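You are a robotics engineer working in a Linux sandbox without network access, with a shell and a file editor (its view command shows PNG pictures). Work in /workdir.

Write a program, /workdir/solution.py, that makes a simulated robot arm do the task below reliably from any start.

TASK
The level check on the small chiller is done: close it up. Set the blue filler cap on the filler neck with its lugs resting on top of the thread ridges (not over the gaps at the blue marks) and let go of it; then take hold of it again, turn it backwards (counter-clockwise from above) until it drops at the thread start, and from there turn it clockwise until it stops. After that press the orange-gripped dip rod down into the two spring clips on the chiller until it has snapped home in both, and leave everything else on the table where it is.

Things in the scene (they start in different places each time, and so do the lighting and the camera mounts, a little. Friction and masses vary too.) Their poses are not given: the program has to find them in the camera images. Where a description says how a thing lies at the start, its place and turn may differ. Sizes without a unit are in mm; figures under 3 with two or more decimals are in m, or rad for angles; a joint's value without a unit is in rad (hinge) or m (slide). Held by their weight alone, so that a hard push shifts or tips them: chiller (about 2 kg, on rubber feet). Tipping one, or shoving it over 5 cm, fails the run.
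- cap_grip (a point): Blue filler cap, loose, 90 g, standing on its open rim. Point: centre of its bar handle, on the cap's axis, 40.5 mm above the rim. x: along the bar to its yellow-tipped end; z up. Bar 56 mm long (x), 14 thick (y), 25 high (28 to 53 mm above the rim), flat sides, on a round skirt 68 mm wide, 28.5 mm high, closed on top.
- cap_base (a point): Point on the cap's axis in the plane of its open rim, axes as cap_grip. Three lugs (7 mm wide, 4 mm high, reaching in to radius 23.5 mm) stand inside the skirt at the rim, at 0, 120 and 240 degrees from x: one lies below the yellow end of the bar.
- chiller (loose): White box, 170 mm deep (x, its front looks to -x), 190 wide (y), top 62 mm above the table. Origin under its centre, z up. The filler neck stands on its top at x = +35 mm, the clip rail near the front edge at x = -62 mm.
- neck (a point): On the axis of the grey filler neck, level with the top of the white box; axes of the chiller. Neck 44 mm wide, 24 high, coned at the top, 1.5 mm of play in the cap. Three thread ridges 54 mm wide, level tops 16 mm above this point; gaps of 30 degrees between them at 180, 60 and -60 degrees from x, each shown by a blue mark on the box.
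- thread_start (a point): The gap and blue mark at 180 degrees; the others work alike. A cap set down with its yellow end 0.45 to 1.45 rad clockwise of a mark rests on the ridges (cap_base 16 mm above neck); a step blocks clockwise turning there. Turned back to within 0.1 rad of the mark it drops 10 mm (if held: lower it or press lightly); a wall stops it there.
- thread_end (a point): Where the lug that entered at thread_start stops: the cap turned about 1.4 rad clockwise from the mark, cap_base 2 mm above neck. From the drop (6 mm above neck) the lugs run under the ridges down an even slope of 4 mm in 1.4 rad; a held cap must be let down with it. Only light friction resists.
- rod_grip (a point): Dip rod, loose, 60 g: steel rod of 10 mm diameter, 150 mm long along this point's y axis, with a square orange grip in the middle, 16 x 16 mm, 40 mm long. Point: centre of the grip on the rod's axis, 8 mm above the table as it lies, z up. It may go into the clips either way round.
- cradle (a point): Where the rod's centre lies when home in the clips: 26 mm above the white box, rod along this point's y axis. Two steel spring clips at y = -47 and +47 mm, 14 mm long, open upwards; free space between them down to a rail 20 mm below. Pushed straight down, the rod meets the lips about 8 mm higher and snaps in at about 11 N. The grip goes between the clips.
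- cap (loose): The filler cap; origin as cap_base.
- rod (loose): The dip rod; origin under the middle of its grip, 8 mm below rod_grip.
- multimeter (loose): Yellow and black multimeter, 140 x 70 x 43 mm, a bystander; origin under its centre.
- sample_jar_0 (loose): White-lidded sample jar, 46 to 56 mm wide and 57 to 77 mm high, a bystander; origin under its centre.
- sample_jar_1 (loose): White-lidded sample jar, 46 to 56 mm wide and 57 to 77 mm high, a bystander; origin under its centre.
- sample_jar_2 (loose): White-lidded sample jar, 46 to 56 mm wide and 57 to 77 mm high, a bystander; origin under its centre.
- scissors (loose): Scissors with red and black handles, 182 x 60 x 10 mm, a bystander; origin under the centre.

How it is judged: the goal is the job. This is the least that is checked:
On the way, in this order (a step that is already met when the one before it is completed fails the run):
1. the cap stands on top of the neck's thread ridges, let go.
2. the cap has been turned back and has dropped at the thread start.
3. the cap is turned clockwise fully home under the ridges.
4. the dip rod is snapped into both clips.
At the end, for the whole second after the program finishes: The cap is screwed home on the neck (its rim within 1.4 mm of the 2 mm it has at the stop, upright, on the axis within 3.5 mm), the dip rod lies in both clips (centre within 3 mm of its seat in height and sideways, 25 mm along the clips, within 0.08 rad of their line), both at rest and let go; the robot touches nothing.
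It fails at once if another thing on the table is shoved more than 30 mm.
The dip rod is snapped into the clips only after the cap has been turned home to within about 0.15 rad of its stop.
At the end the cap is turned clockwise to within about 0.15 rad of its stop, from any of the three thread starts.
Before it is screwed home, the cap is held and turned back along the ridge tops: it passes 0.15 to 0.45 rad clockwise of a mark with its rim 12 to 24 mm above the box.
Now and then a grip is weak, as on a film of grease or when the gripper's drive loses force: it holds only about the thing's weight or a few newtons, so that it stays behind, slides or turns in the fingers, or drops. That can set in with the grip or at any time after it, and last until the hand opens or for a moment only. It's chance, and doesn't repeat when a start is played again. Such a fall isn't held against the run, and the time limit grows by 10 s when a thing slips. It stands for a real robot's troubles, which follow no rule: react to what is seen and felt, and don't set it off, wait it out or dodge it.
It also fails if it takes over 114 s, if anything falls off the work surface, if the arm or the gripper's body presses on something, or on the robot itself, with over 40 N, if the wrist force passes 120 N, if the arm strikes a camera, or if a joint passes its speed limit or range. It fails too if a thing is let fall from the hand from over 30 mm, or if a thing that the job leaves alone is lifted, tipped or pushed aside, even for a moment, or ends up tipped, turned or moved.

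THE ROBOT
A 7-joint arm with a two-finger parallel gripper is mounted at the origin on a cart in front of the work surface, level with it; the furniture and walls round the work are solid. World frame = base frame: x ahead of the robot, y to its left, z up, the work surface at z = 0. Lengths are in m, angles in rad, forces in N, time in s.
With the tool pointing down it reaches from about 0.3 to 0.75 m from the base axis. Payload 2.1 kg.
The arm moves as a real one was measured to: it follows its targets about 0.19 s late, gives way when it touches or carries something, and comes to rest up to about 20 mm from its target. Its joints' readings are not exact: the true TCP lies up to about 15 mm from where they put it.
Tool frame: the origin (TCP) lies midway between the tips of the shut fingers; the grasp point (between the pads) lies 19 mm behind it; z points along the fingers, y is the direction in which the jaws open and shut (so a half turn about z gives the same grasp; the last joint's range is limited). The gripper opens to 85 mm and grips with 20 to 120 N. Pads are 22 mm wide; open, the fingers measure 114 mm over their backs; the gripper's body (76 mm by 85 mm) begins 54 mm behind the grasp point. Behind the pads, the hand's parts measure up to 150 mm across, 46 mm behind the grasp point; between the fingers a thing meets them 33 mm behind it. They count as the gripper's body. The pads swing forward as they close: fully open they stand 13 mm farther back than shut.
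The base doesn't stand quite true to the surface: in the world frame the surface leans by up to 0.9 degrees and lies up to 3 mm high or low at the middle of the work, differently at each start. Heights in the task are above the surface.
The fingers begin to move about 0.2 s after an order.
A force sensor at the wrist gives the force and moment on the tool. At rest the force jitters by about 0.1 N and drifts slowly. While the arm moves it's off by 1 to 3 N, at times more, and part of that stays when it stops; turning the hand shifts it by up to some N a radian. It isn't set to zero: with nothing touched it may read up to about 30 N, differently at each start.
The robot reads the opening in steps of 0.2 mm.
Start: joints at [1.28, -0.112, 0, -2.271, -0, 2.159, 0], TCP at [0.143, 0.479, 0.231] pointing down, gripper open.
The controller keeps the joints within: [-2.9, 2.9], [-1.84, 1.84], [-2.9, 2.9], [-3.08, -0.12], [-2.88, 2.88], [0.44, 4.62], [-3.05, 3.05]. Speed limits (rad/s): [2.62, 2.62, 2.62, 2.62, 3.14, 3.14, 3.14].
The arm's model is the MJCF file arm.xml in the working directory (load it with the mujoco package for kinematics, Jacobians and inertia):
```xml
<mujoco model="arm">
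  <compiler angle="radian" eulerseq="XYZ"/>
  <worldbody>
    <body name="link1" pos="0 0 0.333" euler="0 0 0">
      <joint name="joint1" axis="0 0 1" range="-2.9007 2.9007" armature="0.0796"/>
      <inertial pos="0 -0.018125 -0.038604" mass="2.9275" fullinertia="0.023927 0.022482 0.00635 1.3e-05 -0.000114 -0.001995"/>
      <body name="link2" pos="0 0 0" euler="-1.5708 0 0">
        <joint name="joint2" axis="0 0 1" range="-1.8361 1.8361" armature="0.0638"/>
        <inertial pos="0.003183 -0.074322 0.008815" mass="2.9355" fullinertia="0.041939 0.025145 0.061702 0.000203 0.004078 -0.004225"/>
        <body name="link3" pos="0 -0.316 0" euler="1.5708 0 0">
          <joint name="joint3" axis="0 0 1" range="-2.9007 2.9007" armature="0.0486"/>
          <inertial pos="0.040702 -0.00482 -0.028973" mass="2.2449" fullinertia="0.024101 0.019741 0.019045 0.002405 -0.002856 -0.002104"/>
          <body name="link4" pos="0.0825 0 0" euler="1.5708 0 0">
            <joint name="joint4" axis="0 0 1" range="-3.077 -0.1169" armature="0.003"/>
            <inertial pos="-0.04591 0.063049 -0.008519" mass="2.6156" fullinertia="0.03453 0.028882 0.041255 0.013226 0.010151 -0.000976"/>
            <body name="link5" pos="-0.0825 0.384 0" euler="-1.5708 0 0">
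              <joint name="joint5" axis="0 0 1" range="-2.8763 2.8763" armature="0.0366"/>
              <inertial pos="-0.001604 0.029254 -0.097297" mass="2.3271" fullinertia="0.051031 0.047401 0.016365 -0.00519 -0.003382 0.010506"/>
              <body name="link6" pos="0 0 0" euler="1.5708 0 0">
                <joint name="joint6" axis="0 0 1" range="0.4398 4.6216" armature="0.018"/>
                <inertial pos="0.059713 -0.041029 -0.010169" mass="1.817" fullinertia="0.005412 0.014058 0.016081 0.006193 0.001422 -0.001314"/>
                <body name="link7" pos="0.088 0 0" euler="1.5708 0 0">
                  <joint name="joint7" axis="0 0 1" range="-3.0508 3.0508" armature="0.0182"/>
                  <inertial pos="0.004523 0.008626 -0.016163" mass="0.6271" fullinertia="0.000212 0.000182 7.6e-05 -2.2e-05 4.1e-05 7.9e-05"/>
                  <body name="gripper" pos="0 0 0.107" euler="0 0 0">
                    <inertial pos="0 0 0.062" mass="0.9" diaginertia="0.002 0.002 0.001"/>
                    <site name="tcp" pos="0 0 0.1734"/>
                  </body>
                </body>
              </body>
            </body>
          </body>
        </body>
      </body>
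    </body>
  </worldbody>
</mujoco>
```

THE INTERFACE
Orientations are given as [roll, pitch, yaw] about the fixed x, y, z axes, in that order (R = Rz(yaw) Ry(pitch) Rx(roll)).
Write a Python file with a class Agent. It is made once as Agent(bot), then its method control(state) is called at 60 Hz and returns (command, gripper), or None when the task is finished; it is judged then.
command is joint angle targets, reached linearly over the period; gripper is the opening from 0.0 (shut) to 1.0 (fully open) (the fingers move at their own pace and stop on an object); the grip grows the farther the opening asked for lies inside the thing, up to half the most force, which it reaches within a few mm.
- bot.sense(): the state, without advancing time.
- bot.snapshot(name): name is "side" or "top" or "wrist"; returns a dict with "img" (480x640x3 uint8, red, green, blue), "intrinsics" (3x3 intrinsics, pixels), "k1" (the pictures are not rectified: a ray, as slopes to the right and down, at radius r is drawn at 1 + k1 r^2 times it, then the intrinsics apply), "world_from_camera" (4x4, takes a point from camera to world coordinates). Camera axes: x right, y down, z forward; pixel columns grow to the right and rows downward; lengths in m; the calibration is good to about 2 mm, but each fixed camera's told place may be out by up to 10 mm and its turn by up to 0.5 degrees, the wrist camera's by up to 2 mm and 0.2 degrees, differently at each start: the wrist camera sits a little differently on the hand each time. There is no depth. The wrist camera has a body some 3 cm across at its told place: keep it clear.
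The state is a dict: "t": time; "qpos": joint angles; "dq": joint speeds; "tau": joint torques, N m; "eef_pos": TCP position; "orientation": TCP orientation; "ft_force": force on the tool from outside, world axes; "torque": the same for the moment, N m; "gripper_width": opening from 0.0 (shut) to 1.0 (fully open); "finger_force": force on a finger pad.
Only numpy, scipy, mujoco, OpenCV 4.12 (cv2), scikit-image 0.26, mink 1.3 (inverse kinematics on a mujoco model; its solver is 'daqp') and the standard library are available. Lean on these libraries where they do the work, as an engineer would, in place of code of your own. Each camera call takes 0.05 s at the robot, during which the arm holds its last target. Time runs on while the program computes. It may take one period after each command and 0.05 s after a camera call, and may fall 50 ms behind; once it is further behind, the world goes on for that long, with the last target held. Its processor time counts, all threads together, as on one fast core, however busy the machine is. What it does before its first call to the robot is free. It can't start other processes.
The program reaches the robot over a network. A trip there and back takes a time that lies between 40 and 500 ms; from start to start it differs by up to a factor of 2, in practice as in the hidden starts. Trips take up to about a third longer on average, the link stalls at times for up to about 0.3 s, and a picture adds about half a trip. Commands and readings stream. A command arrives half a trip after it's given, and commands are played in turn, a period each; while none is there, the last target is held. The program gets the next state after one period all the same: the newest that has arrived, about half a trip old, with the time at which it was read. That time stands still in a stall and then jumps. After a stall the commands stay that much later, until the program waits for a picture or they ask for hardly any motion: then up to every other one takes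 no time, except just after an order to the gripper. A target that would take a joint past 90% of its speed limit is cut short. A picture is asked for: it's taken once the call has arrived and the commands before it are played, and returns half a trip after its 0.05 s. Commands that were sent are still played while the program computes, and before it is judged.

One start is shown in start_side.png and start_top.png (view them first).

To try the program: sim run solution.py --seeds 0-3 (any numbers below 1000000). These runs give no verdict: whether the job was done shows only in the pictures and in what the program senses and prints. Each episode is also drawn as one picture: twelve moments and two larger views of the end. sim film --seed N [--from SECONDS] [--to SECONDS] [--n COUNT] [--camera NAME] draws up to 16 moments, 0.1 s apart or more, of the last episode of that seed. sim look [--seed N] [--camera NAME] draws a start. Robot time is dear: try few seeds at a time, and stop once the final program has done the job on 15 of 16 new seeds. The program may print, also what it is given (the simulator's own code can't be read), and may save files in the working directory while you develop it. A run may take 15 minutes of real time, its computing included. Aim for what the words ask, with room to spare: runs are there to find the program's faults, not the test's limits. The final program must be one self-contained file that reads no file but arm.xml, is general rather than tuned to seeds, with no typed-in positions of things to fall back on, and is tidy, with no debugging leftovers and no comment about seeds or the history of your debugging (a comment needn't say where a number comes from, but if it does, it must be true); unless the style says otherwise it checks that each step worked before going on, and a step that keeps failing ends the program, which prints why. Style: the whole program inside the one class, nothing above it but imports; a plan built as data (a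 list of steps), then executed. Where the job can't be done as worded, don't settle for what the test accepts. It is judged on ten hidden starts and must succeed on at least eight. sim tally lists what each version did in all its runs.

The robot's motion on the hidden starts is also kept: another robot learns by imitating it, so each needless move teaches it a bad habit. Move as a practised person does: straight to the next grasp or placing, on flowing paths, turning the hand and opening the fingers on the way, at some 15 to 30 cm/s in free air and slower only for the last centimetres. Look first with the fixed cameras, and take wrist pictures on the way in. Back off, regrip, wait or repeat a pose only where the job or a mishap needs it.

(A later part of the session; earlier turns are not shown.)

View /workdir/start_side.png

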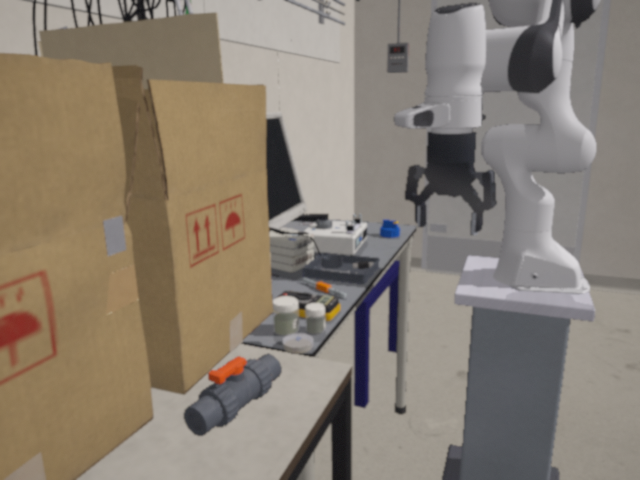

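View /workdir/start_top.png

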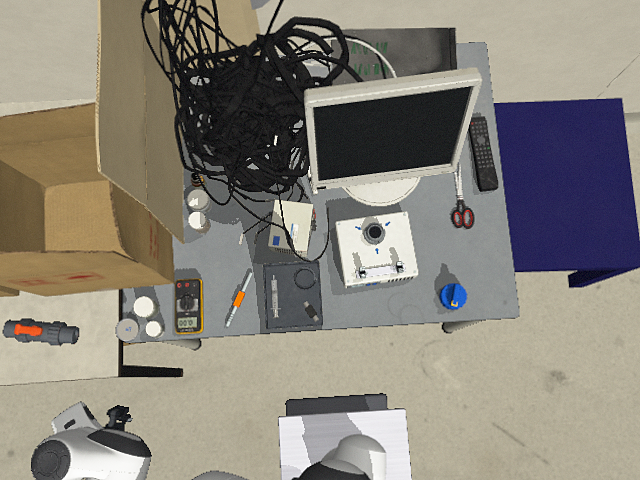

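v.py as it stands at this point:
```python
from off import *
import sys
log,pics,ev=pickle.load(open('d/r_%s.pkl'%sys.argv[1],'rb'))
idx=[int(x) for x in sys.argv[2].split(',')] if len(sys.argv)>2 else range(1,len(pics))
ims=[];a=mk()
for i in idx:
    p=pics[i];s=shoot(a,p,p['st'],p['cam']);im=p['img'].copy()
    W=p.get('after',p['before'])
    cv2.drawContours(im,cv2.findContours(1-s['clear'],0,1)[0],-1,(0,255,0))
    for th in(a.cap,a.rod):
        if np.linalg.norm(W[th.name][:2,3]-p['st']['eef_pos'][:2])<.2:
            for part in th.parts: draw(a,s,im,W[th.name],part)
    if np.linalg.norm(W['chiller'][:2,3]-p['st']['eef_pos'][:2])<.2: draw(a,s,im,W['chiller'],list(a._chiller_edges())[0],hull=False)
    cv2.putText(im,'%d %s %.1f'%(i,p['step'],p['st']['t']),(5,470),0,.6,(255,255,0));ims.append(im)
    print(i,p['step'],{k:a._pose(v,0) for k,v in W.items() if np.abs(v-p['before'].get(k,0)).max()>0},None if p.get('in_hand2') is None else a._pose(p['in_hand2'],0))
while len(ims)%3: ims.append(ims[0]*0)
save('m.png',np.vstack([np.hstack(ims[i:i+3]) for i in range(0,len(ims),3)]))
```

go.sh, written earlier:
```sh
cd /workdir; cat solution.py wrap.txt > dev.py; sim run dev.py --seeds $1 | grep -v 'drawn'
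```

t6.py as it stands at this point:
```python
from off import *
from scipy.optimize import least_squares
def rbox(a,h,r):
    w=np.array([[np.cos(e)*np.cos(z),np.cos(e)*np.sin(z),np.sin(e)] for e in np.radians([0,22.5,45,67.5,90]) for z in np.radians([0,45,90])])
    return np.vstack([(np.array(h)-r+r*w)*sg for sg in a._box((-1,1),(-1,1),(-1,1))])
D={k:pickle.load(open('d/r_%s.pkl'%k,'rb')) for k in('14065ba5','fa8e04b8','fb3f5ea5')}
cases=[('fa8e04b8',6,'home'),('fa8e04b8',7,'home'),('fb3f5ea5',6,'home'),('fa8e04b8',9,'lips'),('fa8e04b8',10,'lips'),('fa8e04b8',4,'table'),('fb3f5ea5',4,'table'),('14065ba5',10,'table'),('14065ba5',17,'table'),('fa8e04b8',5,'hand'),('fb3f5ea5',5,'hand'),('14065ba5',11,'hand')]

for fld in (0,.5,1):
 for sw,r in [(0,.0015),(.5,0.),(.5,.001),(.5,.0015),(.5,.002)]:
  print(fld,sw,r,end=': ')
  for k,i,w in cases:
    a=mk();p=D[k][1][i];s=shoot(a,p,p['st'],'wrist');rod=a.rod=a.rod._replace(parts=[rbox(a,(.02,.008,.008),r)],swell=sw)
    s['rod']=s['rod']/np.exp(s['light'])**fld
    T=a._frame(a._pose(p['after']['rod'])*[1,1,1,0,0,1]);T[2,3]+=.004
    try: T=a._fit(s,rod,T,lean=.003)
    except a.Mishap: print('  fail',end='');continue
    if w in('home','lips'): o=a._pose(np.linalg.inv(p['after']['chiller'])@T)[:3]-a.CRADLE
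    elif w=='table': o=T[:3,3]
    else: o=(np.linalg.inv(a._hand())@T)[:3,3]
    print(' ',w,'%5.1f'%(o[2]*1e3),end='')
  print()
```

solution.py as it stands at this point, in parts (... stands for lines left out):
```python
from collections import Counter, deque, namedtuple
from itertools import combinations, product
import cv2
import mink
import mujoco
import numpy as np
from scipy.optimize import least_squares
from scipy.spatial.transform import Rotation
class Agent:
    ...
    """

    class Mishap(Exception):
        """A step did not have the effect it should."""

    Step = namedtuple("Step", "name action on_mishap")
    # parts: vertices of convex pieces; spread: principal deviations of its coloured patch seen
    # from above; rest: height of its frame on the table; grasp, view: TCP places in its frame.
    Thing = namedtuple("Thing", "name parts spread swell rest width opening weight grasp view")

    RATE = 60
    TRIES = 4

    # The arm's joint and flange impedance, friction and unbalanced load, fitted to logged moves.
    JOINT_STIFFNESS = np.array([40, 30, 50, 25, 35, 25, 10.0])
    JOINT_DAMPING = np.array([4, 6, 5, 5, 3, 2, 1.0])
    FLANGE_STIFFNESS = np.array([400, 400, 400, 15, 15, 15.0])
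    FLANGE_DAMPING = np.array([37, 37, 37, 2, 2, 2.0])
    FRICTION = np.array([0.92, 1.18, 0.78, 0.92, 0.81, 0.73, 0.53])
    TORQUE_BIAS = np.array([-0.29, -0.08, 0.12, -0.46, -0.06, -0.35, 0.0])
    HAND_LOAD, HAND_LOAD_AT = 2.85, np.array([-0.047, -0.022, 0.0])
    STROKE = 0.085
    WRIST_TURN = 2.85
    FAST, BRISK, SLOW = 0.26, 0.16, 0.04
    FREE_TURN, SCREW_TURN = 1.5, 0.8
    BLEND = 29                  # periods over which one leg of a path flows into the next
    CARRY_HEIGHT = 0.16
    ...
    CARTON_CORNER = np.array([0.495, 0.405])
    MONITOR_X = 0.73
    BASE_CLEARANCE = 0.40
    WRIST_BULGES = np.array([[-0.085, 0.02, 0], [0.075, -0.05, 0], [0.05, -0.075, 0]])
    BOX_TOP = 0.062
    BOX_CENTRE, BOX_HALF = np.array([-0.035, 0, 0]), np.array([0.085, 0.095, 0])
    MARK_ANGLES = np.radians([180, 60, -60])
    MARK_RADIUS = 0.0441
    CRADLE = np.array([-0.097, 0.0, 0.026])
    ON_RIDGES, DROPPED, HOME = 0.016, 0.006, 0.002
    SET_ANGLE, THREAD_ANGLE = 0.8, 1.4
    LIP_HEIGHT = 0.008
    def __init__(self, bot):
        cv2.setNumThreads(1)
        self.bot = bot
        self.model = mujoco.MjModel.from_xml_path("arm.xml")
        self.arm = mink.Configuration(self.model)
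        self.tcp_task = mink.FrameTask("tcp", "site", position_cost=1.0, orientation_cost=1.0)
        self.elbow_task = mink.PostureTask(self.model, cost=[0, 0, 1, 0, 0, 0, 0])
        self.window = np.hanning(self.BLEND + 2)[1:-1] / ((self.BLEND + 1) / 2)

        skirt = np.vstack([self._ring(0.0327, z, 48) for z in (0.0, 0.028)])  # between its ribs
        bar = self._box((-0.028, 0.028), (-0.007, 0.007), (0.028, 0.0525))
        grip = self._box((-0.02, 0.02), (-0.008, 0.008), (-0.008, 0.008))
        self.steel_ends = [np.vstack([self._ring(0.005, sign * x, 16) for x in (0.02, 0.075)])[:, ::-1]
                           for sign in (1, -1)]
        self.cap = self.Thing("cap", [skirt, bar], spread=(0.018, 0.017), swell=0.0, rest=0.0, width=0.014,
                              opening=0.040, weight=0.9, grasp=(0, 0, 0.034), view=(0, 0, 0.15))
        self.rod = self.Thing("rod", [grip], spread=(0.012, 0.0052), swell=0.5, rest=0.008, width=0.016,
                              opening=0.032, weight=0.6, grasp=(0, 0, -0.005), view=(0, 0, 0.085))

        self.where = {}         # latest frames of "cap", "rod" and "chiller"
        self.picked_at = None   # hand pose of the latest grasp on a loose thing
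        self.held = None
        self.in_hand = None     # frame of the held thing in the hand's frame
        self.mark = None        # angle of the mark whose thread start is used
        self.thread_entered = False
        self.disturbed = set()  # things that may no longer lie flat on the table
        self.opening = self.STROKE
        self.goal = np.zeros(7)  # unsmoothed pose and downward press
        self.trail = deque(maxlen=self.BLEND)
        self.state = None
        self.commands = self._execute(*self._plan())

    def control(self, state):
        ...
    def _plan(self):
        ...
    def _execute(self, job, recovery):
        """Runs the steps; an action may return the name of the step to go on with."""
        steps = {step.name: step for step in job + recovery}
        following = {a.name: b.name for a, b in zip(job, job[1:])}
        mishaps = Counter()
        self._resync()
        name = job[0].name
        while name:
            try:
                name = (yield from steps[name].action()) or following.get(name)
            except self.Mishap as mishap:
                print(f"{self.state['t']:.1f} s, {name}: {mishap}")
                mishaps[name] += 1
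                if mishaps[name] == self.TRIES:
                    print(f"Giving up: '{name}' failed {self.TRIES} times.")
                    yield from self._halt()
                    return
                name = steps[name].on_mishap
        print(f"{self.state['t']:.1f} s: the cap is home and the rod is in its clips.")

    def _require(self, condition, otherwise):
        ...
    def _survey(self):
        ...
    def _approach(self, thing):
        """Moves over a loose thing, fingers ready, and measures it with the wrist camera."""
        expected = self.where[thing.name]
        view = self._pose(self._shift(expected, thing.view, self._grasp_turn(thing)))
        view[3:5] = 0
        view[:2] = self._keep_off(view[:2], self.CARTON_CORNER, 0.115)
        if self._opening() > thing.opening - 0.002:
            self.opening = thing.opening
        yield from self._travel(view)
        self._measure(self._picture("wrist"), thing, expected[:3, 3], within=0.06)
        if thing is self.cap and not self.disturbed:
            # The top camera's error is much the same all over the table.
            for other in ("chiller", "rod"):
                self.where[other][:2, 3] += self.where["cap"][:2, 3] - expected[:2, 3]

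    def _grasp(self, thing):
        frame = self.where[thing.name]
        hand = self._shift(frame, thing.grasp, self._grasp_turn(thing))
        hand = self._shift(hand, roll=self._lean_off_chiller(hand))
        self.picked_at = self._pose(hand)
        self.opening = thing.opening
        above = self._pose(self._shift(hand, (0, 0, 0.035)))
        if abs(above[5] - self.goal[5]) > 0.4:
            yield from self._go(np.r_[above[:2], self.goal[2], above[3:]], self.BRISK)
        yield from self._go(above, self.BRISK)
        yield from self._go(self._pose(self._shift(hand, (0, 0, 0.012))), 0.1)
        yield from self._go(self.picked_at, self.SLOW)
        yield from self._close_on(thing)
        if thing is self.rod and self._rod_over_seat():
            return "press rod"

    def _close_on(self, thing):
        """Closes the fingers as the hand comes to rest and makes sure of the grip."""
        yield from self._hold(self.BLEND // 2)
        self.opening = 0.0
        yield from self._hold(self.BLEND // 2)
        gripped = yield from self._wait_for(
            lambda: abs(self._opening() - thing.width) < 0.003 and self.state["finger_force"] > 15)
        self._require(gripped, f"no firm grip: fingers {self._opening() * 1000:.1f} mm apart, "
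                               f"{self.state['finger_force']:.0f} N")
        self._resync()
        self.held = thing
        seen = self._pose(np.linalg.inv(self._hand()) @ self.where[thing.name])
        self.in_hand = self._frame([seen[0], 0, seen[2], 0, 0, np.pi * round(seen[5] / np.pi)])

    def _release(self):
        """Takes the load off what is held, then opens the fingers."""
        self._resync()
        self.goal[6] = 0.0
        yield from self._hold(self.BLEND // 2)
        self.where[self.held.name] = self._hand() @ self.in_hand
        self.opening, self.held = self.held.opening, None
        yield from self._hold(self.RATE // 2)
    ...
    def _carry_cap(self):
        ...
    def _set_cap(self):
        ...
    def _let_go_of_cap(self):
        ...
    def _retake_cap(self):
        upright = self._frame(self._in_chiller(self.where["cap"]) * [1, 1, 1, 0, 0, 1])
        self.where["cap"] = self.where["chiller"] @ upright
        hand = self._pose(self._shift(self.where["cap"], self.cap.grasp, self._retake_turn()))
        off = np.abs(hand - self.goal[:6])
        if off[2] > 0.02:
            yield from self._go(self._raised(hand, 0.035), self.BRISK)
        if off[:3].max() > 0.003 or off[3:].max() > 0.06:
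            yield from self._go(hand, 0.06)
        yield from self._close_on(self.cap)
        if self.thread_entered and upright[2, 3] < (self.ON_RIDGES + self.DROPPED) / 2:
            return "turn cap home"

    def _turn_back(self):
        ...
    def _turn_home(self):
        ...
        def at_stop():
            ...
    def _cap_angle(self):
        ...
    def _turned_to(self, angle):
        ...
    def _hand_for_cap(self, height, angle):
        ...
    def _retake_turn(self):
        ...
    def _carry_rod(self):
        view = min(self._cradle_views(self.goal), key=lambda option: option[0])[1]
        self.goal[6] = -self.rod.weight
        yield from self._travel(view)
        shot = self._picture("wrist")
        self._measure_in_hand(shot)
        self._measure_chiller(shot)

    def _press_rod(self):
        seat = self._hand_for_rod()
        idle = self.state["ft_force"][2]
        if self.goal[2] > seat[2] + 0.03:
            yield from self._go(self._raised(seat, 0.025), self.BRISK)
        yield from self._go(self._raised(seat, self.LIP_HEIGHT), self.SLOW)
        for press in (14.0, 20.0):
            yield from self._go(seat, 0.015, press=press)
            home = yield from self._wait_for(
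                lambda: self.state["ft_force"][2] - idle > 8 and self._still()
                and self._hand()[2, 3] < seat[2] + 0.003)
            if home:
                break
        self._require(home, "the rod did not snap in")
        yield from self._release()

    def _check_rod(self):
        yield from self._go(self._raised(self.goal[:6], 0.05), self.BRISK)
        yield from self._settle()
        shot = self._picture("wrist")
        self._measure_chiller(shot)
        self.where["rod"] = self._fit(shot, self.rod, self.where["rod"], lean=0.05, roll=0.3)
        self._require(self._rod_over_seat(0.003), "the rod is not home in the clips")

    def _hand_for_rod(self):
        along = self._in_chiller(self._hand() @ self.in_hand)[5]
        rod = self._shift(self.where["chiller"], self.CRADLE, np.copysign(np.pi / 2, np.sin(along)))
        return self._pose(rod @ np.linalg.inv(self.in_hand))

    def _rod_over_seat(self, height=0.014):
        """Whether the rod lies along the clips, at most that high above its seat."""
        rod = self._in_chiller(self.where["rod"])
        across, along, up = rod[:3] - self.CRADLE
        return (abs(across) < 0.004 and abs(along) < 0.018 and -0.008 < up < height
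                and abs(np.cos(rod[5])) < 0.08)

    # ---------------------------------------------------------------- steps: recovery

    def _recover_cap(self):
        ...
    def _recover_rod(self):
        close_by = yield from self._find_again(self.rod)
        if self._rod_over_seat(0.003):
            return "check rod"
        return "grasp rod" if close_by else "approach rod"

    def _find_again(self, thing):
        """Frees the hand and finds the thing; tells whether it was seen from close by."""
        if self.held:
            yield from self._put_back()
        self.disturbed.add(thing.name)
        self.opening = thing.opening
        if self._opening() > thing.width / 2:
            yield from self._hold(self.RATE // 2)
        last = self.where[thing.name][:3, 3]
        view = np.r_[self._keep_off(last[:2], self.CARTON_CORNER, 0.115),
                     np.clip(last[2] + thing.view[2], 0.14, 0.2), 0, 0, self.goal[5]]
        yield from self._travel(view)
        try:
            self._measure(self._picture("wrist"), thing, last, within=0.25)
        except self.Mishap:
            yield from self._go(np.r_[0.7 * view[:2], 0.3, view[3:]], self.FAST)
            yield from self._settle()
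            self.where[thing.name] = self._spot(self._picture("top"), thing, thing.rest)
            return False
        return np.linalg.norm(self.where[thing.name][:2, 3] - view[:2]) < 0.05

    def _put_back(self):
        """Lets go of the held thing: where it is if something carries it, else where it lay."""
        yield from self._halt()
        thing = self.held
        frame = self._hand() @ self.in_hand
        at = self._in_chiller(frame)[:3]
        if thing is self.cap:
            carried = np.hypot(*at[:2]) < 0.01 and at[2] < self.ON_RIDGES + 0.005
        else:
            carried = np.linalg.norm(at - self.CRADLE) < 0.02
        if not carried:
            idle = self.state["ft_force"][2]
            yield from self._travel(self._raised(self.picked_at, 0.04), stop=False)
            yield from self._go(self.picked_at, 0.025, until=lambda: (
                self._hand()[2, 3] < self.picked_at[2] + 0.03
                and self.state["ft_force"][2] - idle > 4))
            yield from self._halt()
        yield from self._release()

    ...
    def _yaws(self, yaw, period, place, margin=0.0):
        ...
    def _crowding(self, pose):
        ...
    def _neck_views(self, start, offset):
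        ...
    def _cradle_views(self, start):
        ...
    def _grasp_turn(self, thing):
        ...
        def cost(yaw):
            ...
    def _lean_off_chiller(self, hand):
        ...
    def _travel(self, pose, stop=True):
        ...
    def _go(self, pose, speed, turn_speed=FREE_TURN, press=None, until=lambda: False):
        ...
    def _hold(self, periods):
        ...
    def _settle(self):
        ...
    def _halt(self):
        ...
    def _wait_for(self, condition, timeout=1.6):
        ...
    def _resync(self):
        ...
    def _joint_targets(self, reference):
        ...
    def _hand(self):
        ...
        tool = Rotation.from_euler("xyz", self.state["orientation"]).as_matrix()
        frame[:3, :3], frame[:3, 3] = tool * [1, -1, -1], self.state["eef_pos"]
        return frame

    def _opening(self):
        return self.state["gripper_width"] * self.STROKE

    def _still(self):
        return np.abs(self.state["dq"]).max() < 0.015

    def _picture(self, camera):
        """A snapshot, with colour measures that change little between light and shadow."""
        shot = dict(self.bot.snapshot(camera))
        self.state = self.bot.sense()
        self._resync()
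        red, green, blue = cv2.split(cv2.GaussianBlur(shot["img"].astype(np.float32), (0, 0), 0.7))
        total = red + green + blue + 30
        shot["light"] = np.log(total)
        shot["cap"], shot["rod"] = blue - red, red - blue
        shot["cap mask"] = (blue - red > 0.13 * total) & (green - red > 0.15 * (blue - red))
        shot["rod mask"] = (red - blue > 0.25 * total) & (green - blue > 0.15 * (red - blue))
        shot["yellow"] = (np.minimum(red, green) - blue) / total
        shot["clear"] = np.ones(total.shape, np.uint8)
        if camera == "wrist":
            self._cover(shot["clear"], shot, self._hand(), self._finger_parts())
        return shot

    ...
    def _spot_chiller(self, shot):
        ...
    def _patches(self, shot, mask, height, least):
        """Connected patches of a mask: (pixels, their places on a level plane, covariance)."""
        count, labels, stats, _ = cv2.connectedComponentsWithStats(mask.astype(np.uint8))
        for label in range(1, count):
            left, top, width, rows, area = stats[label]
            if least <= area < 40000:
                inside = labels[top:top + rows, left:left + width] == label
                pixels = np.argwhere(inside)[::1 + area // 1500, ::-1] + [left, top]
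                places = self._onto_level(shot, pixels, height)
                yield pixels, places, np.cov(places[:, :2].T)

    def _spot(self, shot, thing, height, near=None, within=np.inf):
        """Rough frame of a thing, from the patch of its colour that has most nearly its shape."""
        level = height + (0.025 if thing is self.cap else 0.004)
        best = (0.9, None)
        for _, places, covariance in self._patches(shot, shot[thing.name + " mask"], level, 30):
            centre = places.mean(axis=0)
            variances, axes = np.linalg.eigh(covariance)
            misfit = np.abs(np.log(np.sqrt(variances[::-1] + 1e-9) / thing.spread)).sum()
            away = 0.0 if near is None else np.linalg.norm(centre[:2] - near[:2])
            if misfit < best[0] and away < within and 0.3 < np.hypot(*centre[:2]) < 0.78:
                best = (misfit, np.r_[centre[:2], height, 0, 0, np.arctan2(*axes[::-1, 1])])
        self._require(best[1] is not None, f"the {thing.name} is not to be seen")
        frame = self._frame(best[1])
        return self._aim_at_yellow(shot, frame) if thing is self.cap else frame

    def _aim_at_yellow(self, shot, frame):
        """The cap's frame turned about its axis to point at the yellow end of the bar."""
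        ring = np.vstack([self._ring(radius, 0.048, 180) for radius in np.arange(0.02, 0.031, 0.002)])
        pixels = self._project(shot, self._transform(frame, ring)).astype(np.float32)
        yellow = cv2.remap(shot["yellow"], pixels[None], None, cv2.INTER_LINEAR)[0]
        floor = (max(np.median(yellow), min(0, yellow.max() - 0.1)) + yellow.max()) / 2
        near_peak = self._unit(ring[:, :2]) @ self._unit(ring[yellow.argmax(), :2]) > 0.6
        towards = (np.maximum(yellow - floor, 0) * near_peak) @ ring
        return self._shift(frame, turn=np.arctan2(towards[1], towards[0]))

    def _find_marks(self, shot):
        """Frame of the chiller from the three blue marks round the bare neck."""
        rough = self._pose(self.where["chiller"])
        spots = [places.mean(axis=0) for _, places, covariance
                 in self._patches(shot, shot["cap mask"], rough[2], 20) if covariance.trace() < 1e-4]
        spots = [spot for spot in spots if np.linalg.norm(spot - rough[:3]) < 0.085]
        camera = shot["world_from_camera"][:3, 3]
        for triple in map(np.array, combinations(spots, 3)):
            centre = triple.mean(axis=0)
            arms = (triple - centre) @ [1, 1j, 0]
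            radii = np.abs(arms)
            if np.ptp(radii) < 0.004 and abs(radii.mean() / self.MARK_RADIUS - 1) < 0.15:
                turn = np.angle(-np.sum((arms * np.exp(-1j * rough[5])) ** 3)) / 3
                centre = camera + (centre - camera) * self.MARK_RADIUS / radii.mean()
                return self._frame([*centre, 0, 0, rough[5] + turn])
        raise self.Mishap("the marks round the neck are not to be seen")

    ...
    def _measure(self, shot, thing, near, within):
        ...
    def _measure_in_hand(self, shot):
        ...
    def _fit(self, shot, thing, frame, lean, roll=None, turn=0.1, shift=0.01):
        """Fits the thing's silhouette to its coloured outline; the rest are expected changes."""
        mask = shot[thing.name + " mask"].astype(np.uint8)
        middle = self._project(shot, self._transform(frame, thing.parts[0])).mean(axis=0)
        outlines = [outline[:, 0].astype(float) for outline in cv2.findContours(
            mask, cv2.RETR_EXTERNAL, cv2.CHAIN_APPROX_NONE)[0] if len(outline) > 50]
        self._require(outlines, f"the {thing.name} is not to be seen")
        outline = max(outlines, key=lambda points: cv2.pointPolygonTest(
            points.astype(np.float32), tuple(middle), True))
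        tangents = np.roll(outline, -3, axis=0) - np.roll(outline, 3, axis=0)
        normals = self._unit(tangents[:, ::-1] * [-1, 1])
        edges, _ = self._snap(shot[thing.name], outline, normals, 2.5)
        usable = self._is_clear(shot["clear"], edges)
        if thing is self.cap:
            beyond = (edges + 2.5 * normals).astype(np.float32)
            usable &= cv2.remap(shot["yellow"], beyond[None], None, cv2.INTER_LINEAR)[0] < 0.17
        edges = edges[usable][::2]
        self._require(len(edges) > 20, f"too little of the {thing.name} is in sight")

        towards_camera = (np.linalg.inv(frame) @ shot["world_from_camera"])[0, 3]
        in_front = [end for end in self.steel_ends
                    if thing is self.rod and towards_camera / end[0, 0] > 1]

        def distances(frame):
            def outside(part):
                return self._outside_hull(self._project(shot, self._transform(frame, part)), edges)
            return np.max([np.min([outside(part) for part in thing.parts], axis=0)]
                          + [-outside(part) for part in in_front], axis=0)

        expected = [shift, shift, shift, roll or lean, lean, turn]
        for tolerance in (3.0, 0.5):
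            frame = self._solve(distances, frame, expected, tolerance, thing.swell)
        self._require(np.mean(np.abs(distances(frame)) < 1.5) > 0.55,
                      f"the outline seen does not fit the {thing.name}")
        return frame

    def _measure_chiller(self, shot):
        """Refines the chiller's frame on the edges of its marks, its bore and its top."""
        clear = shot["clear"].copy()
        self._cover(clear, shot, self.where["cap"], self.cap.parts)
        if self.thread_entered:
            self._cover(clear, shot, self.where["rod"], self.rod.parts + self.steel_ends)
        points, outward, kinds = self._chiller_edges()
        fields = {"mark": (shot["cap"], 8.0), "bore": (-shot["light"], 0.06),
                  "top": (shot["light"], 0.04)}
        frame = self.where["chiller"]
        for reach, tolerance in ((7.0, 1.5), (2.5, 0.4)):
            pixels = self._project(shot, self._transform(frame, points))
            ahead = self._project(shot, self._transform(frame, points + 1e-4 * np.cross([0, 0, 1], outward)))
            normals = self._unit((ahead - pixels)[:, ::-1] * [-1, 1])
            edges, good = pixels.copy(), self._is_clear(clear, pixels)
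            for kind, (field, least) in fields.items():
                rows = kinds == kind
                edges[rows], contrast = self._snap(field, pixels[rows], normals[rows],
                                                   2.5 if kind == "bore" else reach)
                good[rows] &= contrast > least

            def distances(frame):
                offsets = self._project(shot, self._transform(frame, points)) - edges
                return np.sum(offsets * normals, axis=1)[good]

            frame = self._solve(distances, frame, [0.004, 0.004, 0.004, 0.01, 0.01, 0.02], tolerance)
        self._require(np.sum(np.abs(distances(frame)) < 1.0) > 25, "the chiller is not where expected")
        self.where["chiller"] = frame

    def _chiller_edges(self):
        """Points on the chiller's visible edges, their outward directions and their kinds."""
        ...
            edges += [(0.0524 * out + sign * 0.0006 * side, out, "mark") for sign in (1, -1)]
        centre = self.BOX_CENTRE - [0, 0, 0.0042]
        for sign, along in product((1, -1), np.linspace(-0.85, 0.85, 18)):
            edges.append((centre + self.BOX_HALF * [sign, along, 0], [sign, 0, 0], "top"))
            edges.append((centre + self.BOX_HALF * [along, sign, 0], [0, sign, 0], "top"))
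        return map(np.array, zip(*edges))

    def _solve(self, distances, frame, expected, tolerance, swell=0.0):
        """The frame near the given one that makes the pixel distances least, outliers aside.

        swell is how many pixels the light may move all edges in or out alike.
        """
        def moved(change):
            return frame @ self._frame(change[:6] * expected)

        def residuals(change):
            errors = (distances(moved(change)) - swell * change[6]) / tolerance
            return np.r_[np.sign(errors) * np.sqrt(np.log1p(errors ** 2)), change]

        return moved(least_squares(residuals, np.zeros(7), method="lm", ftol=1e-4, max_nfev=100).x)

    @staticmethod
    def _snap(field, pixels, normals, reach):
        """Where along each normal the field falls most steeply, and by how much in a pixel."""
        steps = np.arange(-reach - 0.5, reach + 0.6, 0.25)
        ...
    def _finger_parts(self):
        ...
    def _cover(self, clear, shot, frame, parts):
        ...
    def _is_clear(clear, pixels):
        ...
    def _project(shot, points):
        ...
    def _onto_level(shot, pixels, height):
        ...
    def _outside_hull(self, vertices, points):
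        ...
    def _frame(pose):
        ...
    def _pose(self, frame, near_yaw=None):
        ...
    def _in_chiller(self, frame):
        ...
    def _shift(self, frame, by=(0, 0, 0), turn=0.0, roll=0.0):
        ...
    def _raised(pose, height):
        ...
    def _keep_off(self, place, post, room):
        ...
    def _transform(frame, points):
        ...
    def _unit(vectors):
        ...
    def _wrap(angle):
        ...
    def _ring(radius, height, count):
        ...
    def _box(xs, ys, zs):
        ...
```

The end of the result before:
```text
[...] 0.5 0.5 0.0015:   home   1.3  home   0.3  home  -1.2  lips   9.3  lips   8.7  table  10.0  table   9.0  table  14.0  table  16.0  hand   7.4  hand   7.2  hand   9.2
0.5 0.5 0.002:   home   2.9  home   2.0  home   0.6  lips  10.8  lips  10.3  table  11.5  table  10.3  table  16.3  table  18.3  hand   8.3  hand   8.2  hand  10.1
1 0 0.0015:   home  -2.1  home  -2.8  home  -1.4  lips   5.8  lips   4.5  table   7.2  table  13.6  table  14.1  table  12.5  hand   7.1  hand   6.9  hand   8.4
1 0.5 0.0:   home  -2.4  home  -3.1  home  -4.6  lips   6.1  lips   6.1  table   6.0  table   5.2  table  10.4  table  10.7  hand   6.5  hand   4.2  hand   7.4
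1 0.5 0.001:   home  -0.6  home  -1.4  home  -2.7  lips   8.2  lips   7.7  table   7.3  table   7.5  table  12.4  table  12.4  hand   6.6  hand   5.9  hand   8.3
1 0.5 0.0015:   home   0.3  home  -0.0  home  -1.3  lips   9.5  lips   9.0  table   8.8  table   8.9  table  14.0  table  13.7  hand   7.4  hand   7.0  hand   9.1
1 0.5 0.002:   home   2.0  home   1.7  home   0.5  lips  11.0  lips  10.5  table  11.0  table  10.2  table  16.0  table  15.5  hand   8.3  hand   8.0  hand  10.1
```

```bash
cd /workdir; python v.py fb3f5ea5 1,2,4,5,6,3 >/dev/null; sed -i 's/for fld in (0,.5,1):/for fld in (1,):/; s/for sw,r in \[.*\]:/for sw,r in [(.03,.0015),(.06,.0015),(.1,.0015),(.2,.0015),(0,.002),(.05,.002)]:/' t6.py; python t6.py
```

View /workdir/m.png

```text
1 0.03 0.0015:   home  -2.0  home  -2.7  home  -1.4  lips   5.9  lips   4.7  table   7.2  table  13.5  table  14.1  table  12.5  hand   7.1  hand   6.9  hand   8.4
1 0.06 0.0015:   home  -1.7  home  -2.4  home  -1.4  lips   6.3  lips   5.0  table   7.4  table  13.0  table  14.1  table  12.7  hand   7.1  hand   6.9  hand   8.5
1 0.1 0.0015:   home  -1.2  home  -1.8  home  -1.4  lips   7.0  lips   5.7  table   7.7  table  12.3  table  14.0  table  12.9  hand   7.2  hand   6.9  hand   8.6
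1 0.2 0.0015:   home  -0.4  home  -0.8  home  -1.3  lips   8.4  lips   7.6  table   8.3  table  10.3  table  14.0  table  13.4  hand   7.3  hand   6.9  hand   8.8
1 0 0.002:   home  -0.8  home  -1.4  home  -0.1  lips   7.0  lips   6.0  table   8.4  table  15.0  table  15.3  table  14.0  hand   8.2  hand   8.0  hand   9.6
1 0.05 0.002:   home  -0.5  home  -1.1  home  -0.0  lips   7.4  lips   6.4  table   8.6  table  14.7  table  15.4  table  14.1  hand   8.2  hand   8.0  hand   9.6
```

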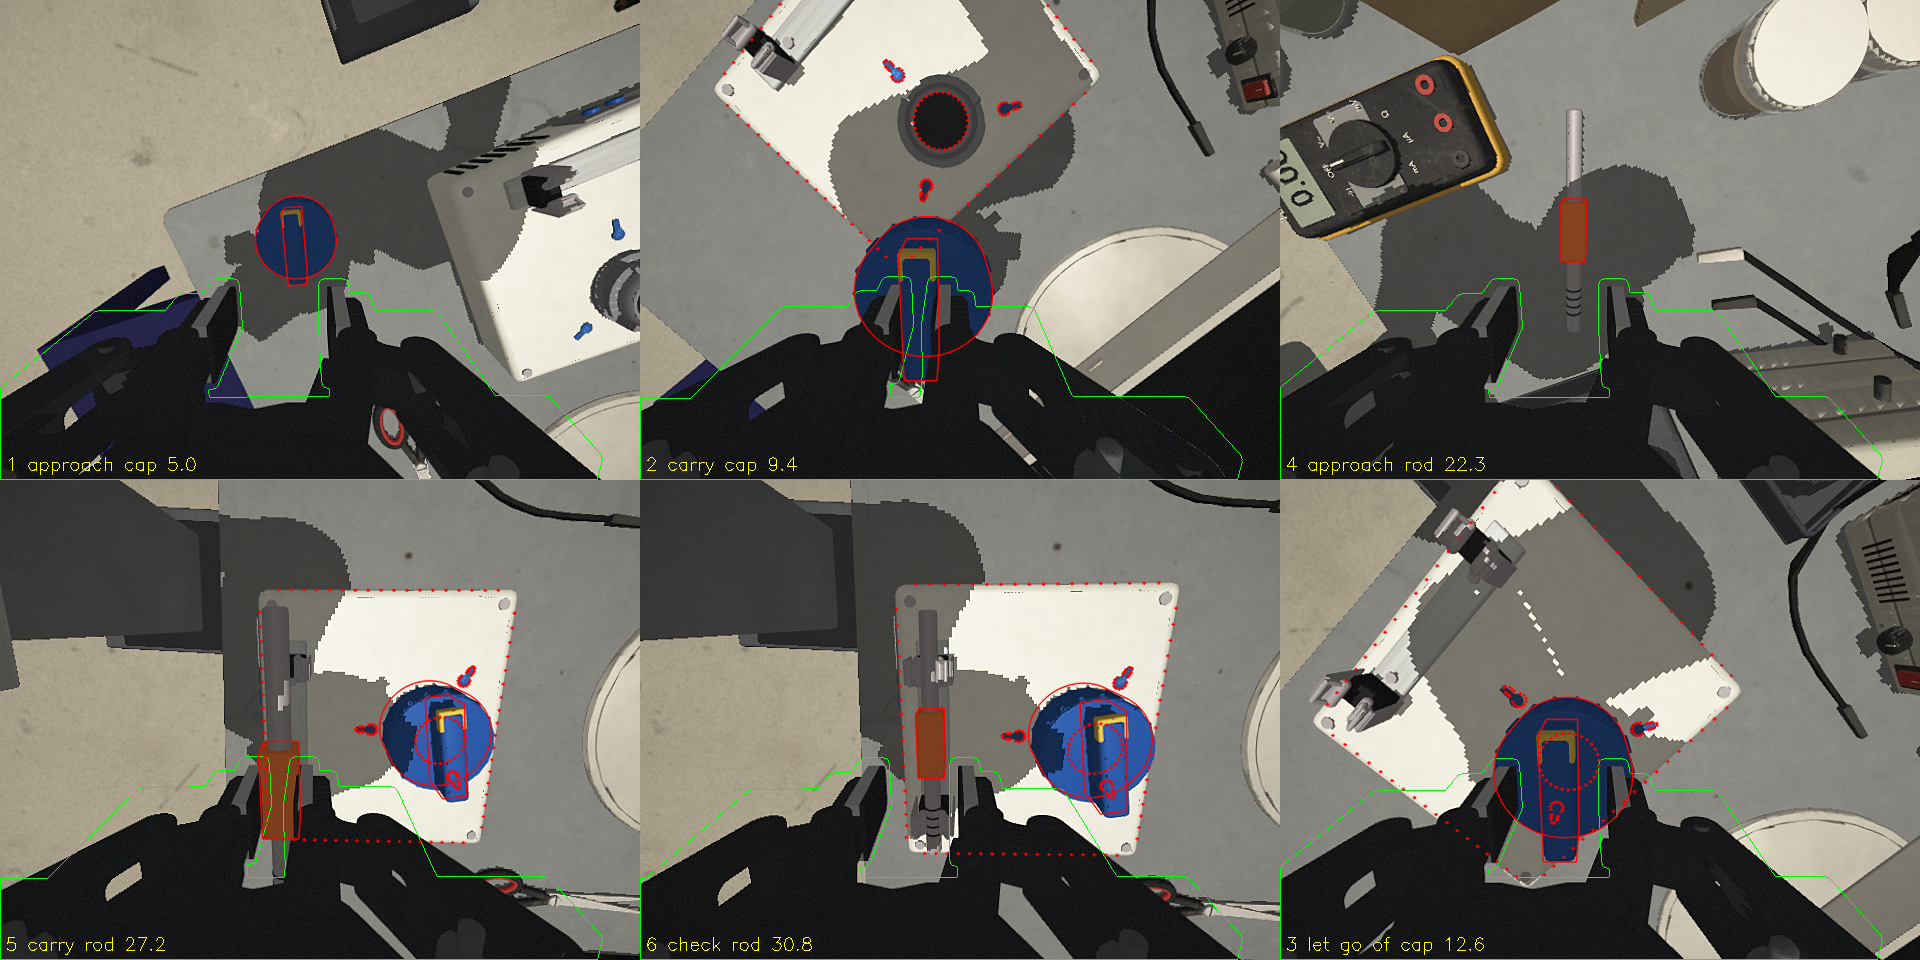

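```bash
cd /workdir; python - <<'E'
s=open('solution.py').read()
def rep(a,b):
    global s
    assert a in s,a
    s=s.replace(a,b)
def between(a,b,new):
    global s
    i=s.index(a);j=s.index(b,i);s=s[:i]+new+s[j:]
rep(", tolerance, thing.swell)",", tolerance)")
between("    def _solve(","            return np.r_[np.sign",'''    def _solve(self, distances, frame, expected, tolerance):
        """The frame near the given one that makes the pixel distances least, outliers aside."""
        def moved(change):
            return frame @ self._frame(change * expected)

        def residuals(change):
            errors = distances(moved(change)) / tolerance
''')
rep("np.zeros(7), method","np.zeros(6), method")
rep("spread swell rest","spread rest")
between("        grip = self._box(","        self.where = {}",'''        ball = np.vstack([self._ring(np.cos(up), np.sin(up), 8) for up in np.linspace(-1.57, 1.57, 9)])
        core = self._box((-0.018, 0.018), (-0.006, 0.006), (-0.006, 0.006))
        grip = np.vstack([corner + 0.002 * ball for corner in core])  # its edges are rounded
        self.steel_ends = [np.vstack([self._ring(0.005, sign * x, 16) for x in (0.02, 0.075)])[:, ::-1]
                           for sign in (1, -1)]
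        self.cap = self.Thing("cap", [skirt, bar], spread=(0.018, 0.017), rest=0.0, width=0.014,
                              opening=0.040, weight=0.9, grasp=0.034, view=0.15)
        self.rod = self.Thing("rod", [grip], spread=(0.012, 0.0052), rest=0.008, width=0.016,
                              opening=0.032, weight=0.6, grasp=-0.0045, view=0.085)

''')
rep("grasp, view: TCP places in its frame.","grasp, view: TCP heights above its frame.")
rep("self._shift(expected, thing.view, ","self._shift(expected, (0, 0, thing.view), ")
rep("self._shift(frame, thing.grasp, ","self._shift(frame, (0, 0, thing.grasp), ")
rep('''self._pose(self._shift(self.where["cap"], self.cap.grasp, self._retake_turn()))''','''self._pose(self._shift(self.where["cap"], (0, 0, self.cap.grasp), self._retake_turn()))''')
rep('''shot["cap"], shot["rod"] = blue - red, red - blue''','''shot["cap"], shot["rod"] = blue - red, (red - blue) / total''')
rep('''        if self._opening() > thing.opening - 0.002:
            self.opening = thing.opening
''','''        self.opening = thing.opening
''')
between("    def _close_on(","        self._resync()\n        self.held = thing",'''    def _close_on(self, thing):
        """Closes the fingers as the hand comes to rest; a weak grip is taken again once."""
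        yield from self._hold(self.BLEND // 2)
        for second_try in (False, True):
            if second_try:
                self.opening = thing.opening
                yield from self._wait_for(lambda: self._opening() > thing.width + 0.005)
            self.opening = 0.0
            yield from self._hold(self.BLEND // 2)
            yield from self._wait_for(lambda: self._opening() < thing.width + 0.001)
            yield from self._wait_for(self._firm, timeout=0.2)
            if self._firm():
                break
        self._require(self._firm() and abs(self._opening() - thing.width) < 0.004,
                      f"no firm grip: fingers {self._opening() * 1000:.1f} mm apart, "
                      f"{self.state['finger_force']:.0f} N")
''')
rep('''    def _still(self):''','''    def _firm(self):
        return self.state["finger_force"] > 25

    def _still(self):''')
between("    def _press_rod(","    def _hand_for_rod",'''    def _press_rod(self):
        """Presses until the rod bears clearly more than the clips' lips can."""
        seat = self._hand_for_rod()
        idle = self.state["ft_force"][2]

        def height():
            return self._hand()[2, 3] - seat[2]

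        def home():
            return self.state["ft_force"][2] - idle > 15 and self._still() and abs(height()) < 0.005

        if self.goal[2] > seat[2] + 0.03:
            yield from self._go(self._raised(seat, 0.025), self.BRISK)
        yield from self._go(self._raised(seat, self.LIP_HEIGHT), self.SLOW)
        self._require(self._firm(), "the grip is too weak to press with")
        for press in (19.0, 26.0):
            yield from self._go(seat, 0.009, press=press)
            yield from self._wait_for(lambda: home() or height() < -0.007)
            self._require(height() > -0.007, "the rod slid in the fingers")
            if home():
                break
        self._require(home(), "the rod did not snap in")
        yield from self._release()

    def _check_rod(self):
        yield from self._go(self._raised(self.goal[:6], 0.05), self.BRISK)
        yield from self._settle()
        shot = self._picture("wrist")
        self._measure_chiller(shot)
        self.where["rod"] = self._fit(shot, self.rod, self.where["rod"], lean=0.005)
        self._require(self._rod_over_seat(0.0035), "the rod is not home in the clips")

''')
rep('''        if self._rod_over_seat(0.003):
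            return "check rod"
''','')
between("        last = self.where[thing.name][:3, 3]","    def _put_back",'''        last = self.where[thing.name][:3, 3]
        view = np.r_[self._keep_off(last[:2], self.CARTON_CORNER, 0.115), 0.18, 0, 0, self.goal[5]]
        yield from self._travel(view)
        try:
            self._measure(self._picture("wrist"), thing, last, within=0.25)
        except self.Mishap:
            yield from self._go(np.r_[0.33 * self._unit(view[:2]), 0.28, view[3:]], self.FAST)
            yield from self._settle()
            self.where[thing.name] = self._spot(self._picture("top"), thing, thing.rest)
            return False
        away = view[:3] - self.where[thing.name][:3, 3]
        return np.linalg.norm(away[:2]) < 0.05 and away[2] < thing.view + 0.04

''')
between("    def _spot(self","    def _aim_at_yellow",'''    def _spot(self, shot, thing, height, near=None, within=np.inf):
        """Rough frame of a thing, from the patch of its colour that has most nearly its shape."""
        above = np.array([0, 0, 0.025 if thing is self.cap else 0.004])
        camera = shot["world_from_camera"][:3, 3]
        best = (1.0, None)
        for places, covariance in self._patches(shot, shot[thing.name + " mask"], height + above[2], 30):
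            centre = places.mean(axis=0)
            variances, axes = np.linalg.eigh(covariance)
            excess = np.log(np.sqrt(variances[::-1] + 1e-9) / thing.spread)
            misfit = np.abs(excess).sum()
            if near is not None and thing.name in self.disturbed and excess.mean() > 0:
                # Having fallen on something, it lies as much nearer as it looks larger.
                centre = camera + (centre - camera) / np.exp(excess.mean())
            away = 0.0 if near is None else np.linalg.norm(centre[:2] - near[:2])
            if misfit < best[0] and away < within and 0.3 < np.hypot(*centre[:2]) < 0.78:
                best = (misfit, np.r_[centre - above, 0, 0, np.arctan2(*axes[::-1, 1])])
        self._require(best[1] is not None, f"the {thing.name} is not to be seen")
        frame = self._frame(best[1])
        return self._aim_at_yellow(shot, frame) if thing is self.cap else frame

''')
rep("(pixels, their places on a level plane, covariance)","their pixels' places on a level plane, and covariance")
rep("yield pixels, places, np.cov","yield places, np.cov")
rep("for _, places, covariance\n","for places, covariance\n")
open('solution.py','w').write(s)
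E
sh go.sh 4-9
```

```text
seed 4: ran (32.87 s, 0.16 s of it while the program computed)
  peaks (forces smoothed over 0.04 s; joint_speed as a share of its limit): {'wrist_N': 27.57, 'joint_speed': 0.47}
  printed:
    31.3 s: the cap is home and the rod is in its clips.
    log 9e8df938 survey@0.0 approach_cap@0.7 grasp_cap@3.3 carry_cap@5.7 set_cap_on_ridges@8.5 let_go_of_cap@10.7 retake_cap@12.2 turn_cap_back@13.3 turn_cap_home@15.5 approach_rod@19.4 grasp_rod@21.9 carry_rod@23.9 press_rod@26.8 check_rod@29.7
seed 5: ran (35.25 s, 0.17 s of it while the program computed)
  peaks (forces smoothed over 0.04 s; joint_speed as a share of its limit): {'wrist_N': 24.84, 'joint_speed': 0.5}
  printed:
    33.7 s: the cap is home and the rod is in its clips.
    log 6c28a5e9 survey@0.0 approach_cap@0.6 grasp_cap@5.6 carry_cap@7.8 set_cap_on_ridges@10.7 let_go_of_cap@12.8 retake_cap@14.2 turn_cap_back@15.3 turn_cap_home@17.4 approach_rod@21.2 grasp_rod@24.1 carry_rod@26.0 press_rod@29.2 check_rod@32.2
seed 6: ran (33.53 s, 0.17 s of it while the program computed)
  peaks (forces smoothed over 0.04 s; joint_speed as a share of its limit): {'wrist_N': 29.1, 'joint_speed': 0.52}
  printed:
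    32.0 s: the cap is home and the rod is in its clips.
    log e0a806d9 survey@0.0 approach_cap@0.5 grasp_cap@3.9 carry_cap@5.9 set_cap_on_ridges@9.6 let_go_of_cap@11.7 retake_cap@13.2 turn_cap_back@14.1 turn_cap_home@16.4 approach_rod@20.1 grasp_rod@23.1 carry_rod@24.9 press_rod@27.6 check_rod@30.5
seed 7: ran (39.79 s, 0.19 s of it while the program computed)
  peaks (forces smoothed over 0.04 s; joint_speed as a share of its limit): {'wrist_N': 28.93, 'joint_speed': 0.6}
  printed:
    6.6 s, carry cap: the cap slipped from the fingers
    38.2 s: the cap is home and the rod is in its clips.
    log cf88c556 survey@0.0 approach_cap@0.7 grasp_cap@3.4 carry_cap@5.7 find_cap@6.6 approach_cap@8.2 grasp_cap@9.7 carry_cap@12.1 set_cap_on_ridges@15.7 let_go_of_cap@18.0 retake_cap@19.5 turn_cap_back@20.6 turn_cap_home@22.8 approach_rod@26.6 grasp_rod@29.2 carry_rod@31.1 press_rod@33.7 check_rod@36.6
seed 8: ran (73.75 s, 0.18 s of it while the program computed)
  peaks (forces smoothed over 0.04 s; joint_speed as a share of its limit): {'wrist_N': 7.17, 'joint_speed': 0.42}
  printed:
    27.9 s, carry rod: the chiller is not where expected
    42.1 s, carry rod: the chiller is not where expected
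    56.4 s, carry rod: the chiller is not where expected
    70.8 s, carry rod: the chiller is not where expected
    Giving up: 'carry rod' failed 4 times.
    log 85a8a596 survey@0.0 approach_cap@0.7 grasp_cap@3.7 carry_cap@5.9 set_cap_on_ridges@9.1 let_go_of_cap@11.4 retake_cap@12.9 turn_cap_back@14.0 turn_cap_home@16.3 approach_rod@20.2 grasp_rod@23.2 carry_rod@25.2 find_rod@27.9 approach_rod@35.9 grasp_rod@37.5 carry_rod@39.5 find_rod@42.1 approach_rod@50.2 grasp_rod@51.9 carry_rod@53.9 find_rod@56.4 approach_rod@64.6 grasp_rod@66.2 carry_rod@68.2
seed 9: ran (59.39 s, 0.16 s of it while the program computed)
  peaks (forces smoothed over 0.04 s; joint_speed as a share of its limit): {'wrist_N': 4.36, 'joint_speed': 0.37}
  printed:
    9.7 s, carry cap: the outline seen does not fit the cap
    25.3 s, carry cap: the outline seen does not fit the cap
    40.8 s, carry cap: the outline seen does not fit the cap
    56.4 s, carry cap: the outline seen does not fit the cap
    Giving up: 'carry cap' failed 4 times.
    log 610bcd47 survey@0.0 approach_cap@0.6 grasp_cap@3.7 carry_cap@5.9 find_cap@9.7 grasp_cap@19.1 carry_cap@21.5 find_cap@25.3 grasp_cap@34.6 carry_cap@36.9 find_cap@40.8 grasp_cap@50.2 carry_cap@52.6
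6 run
```

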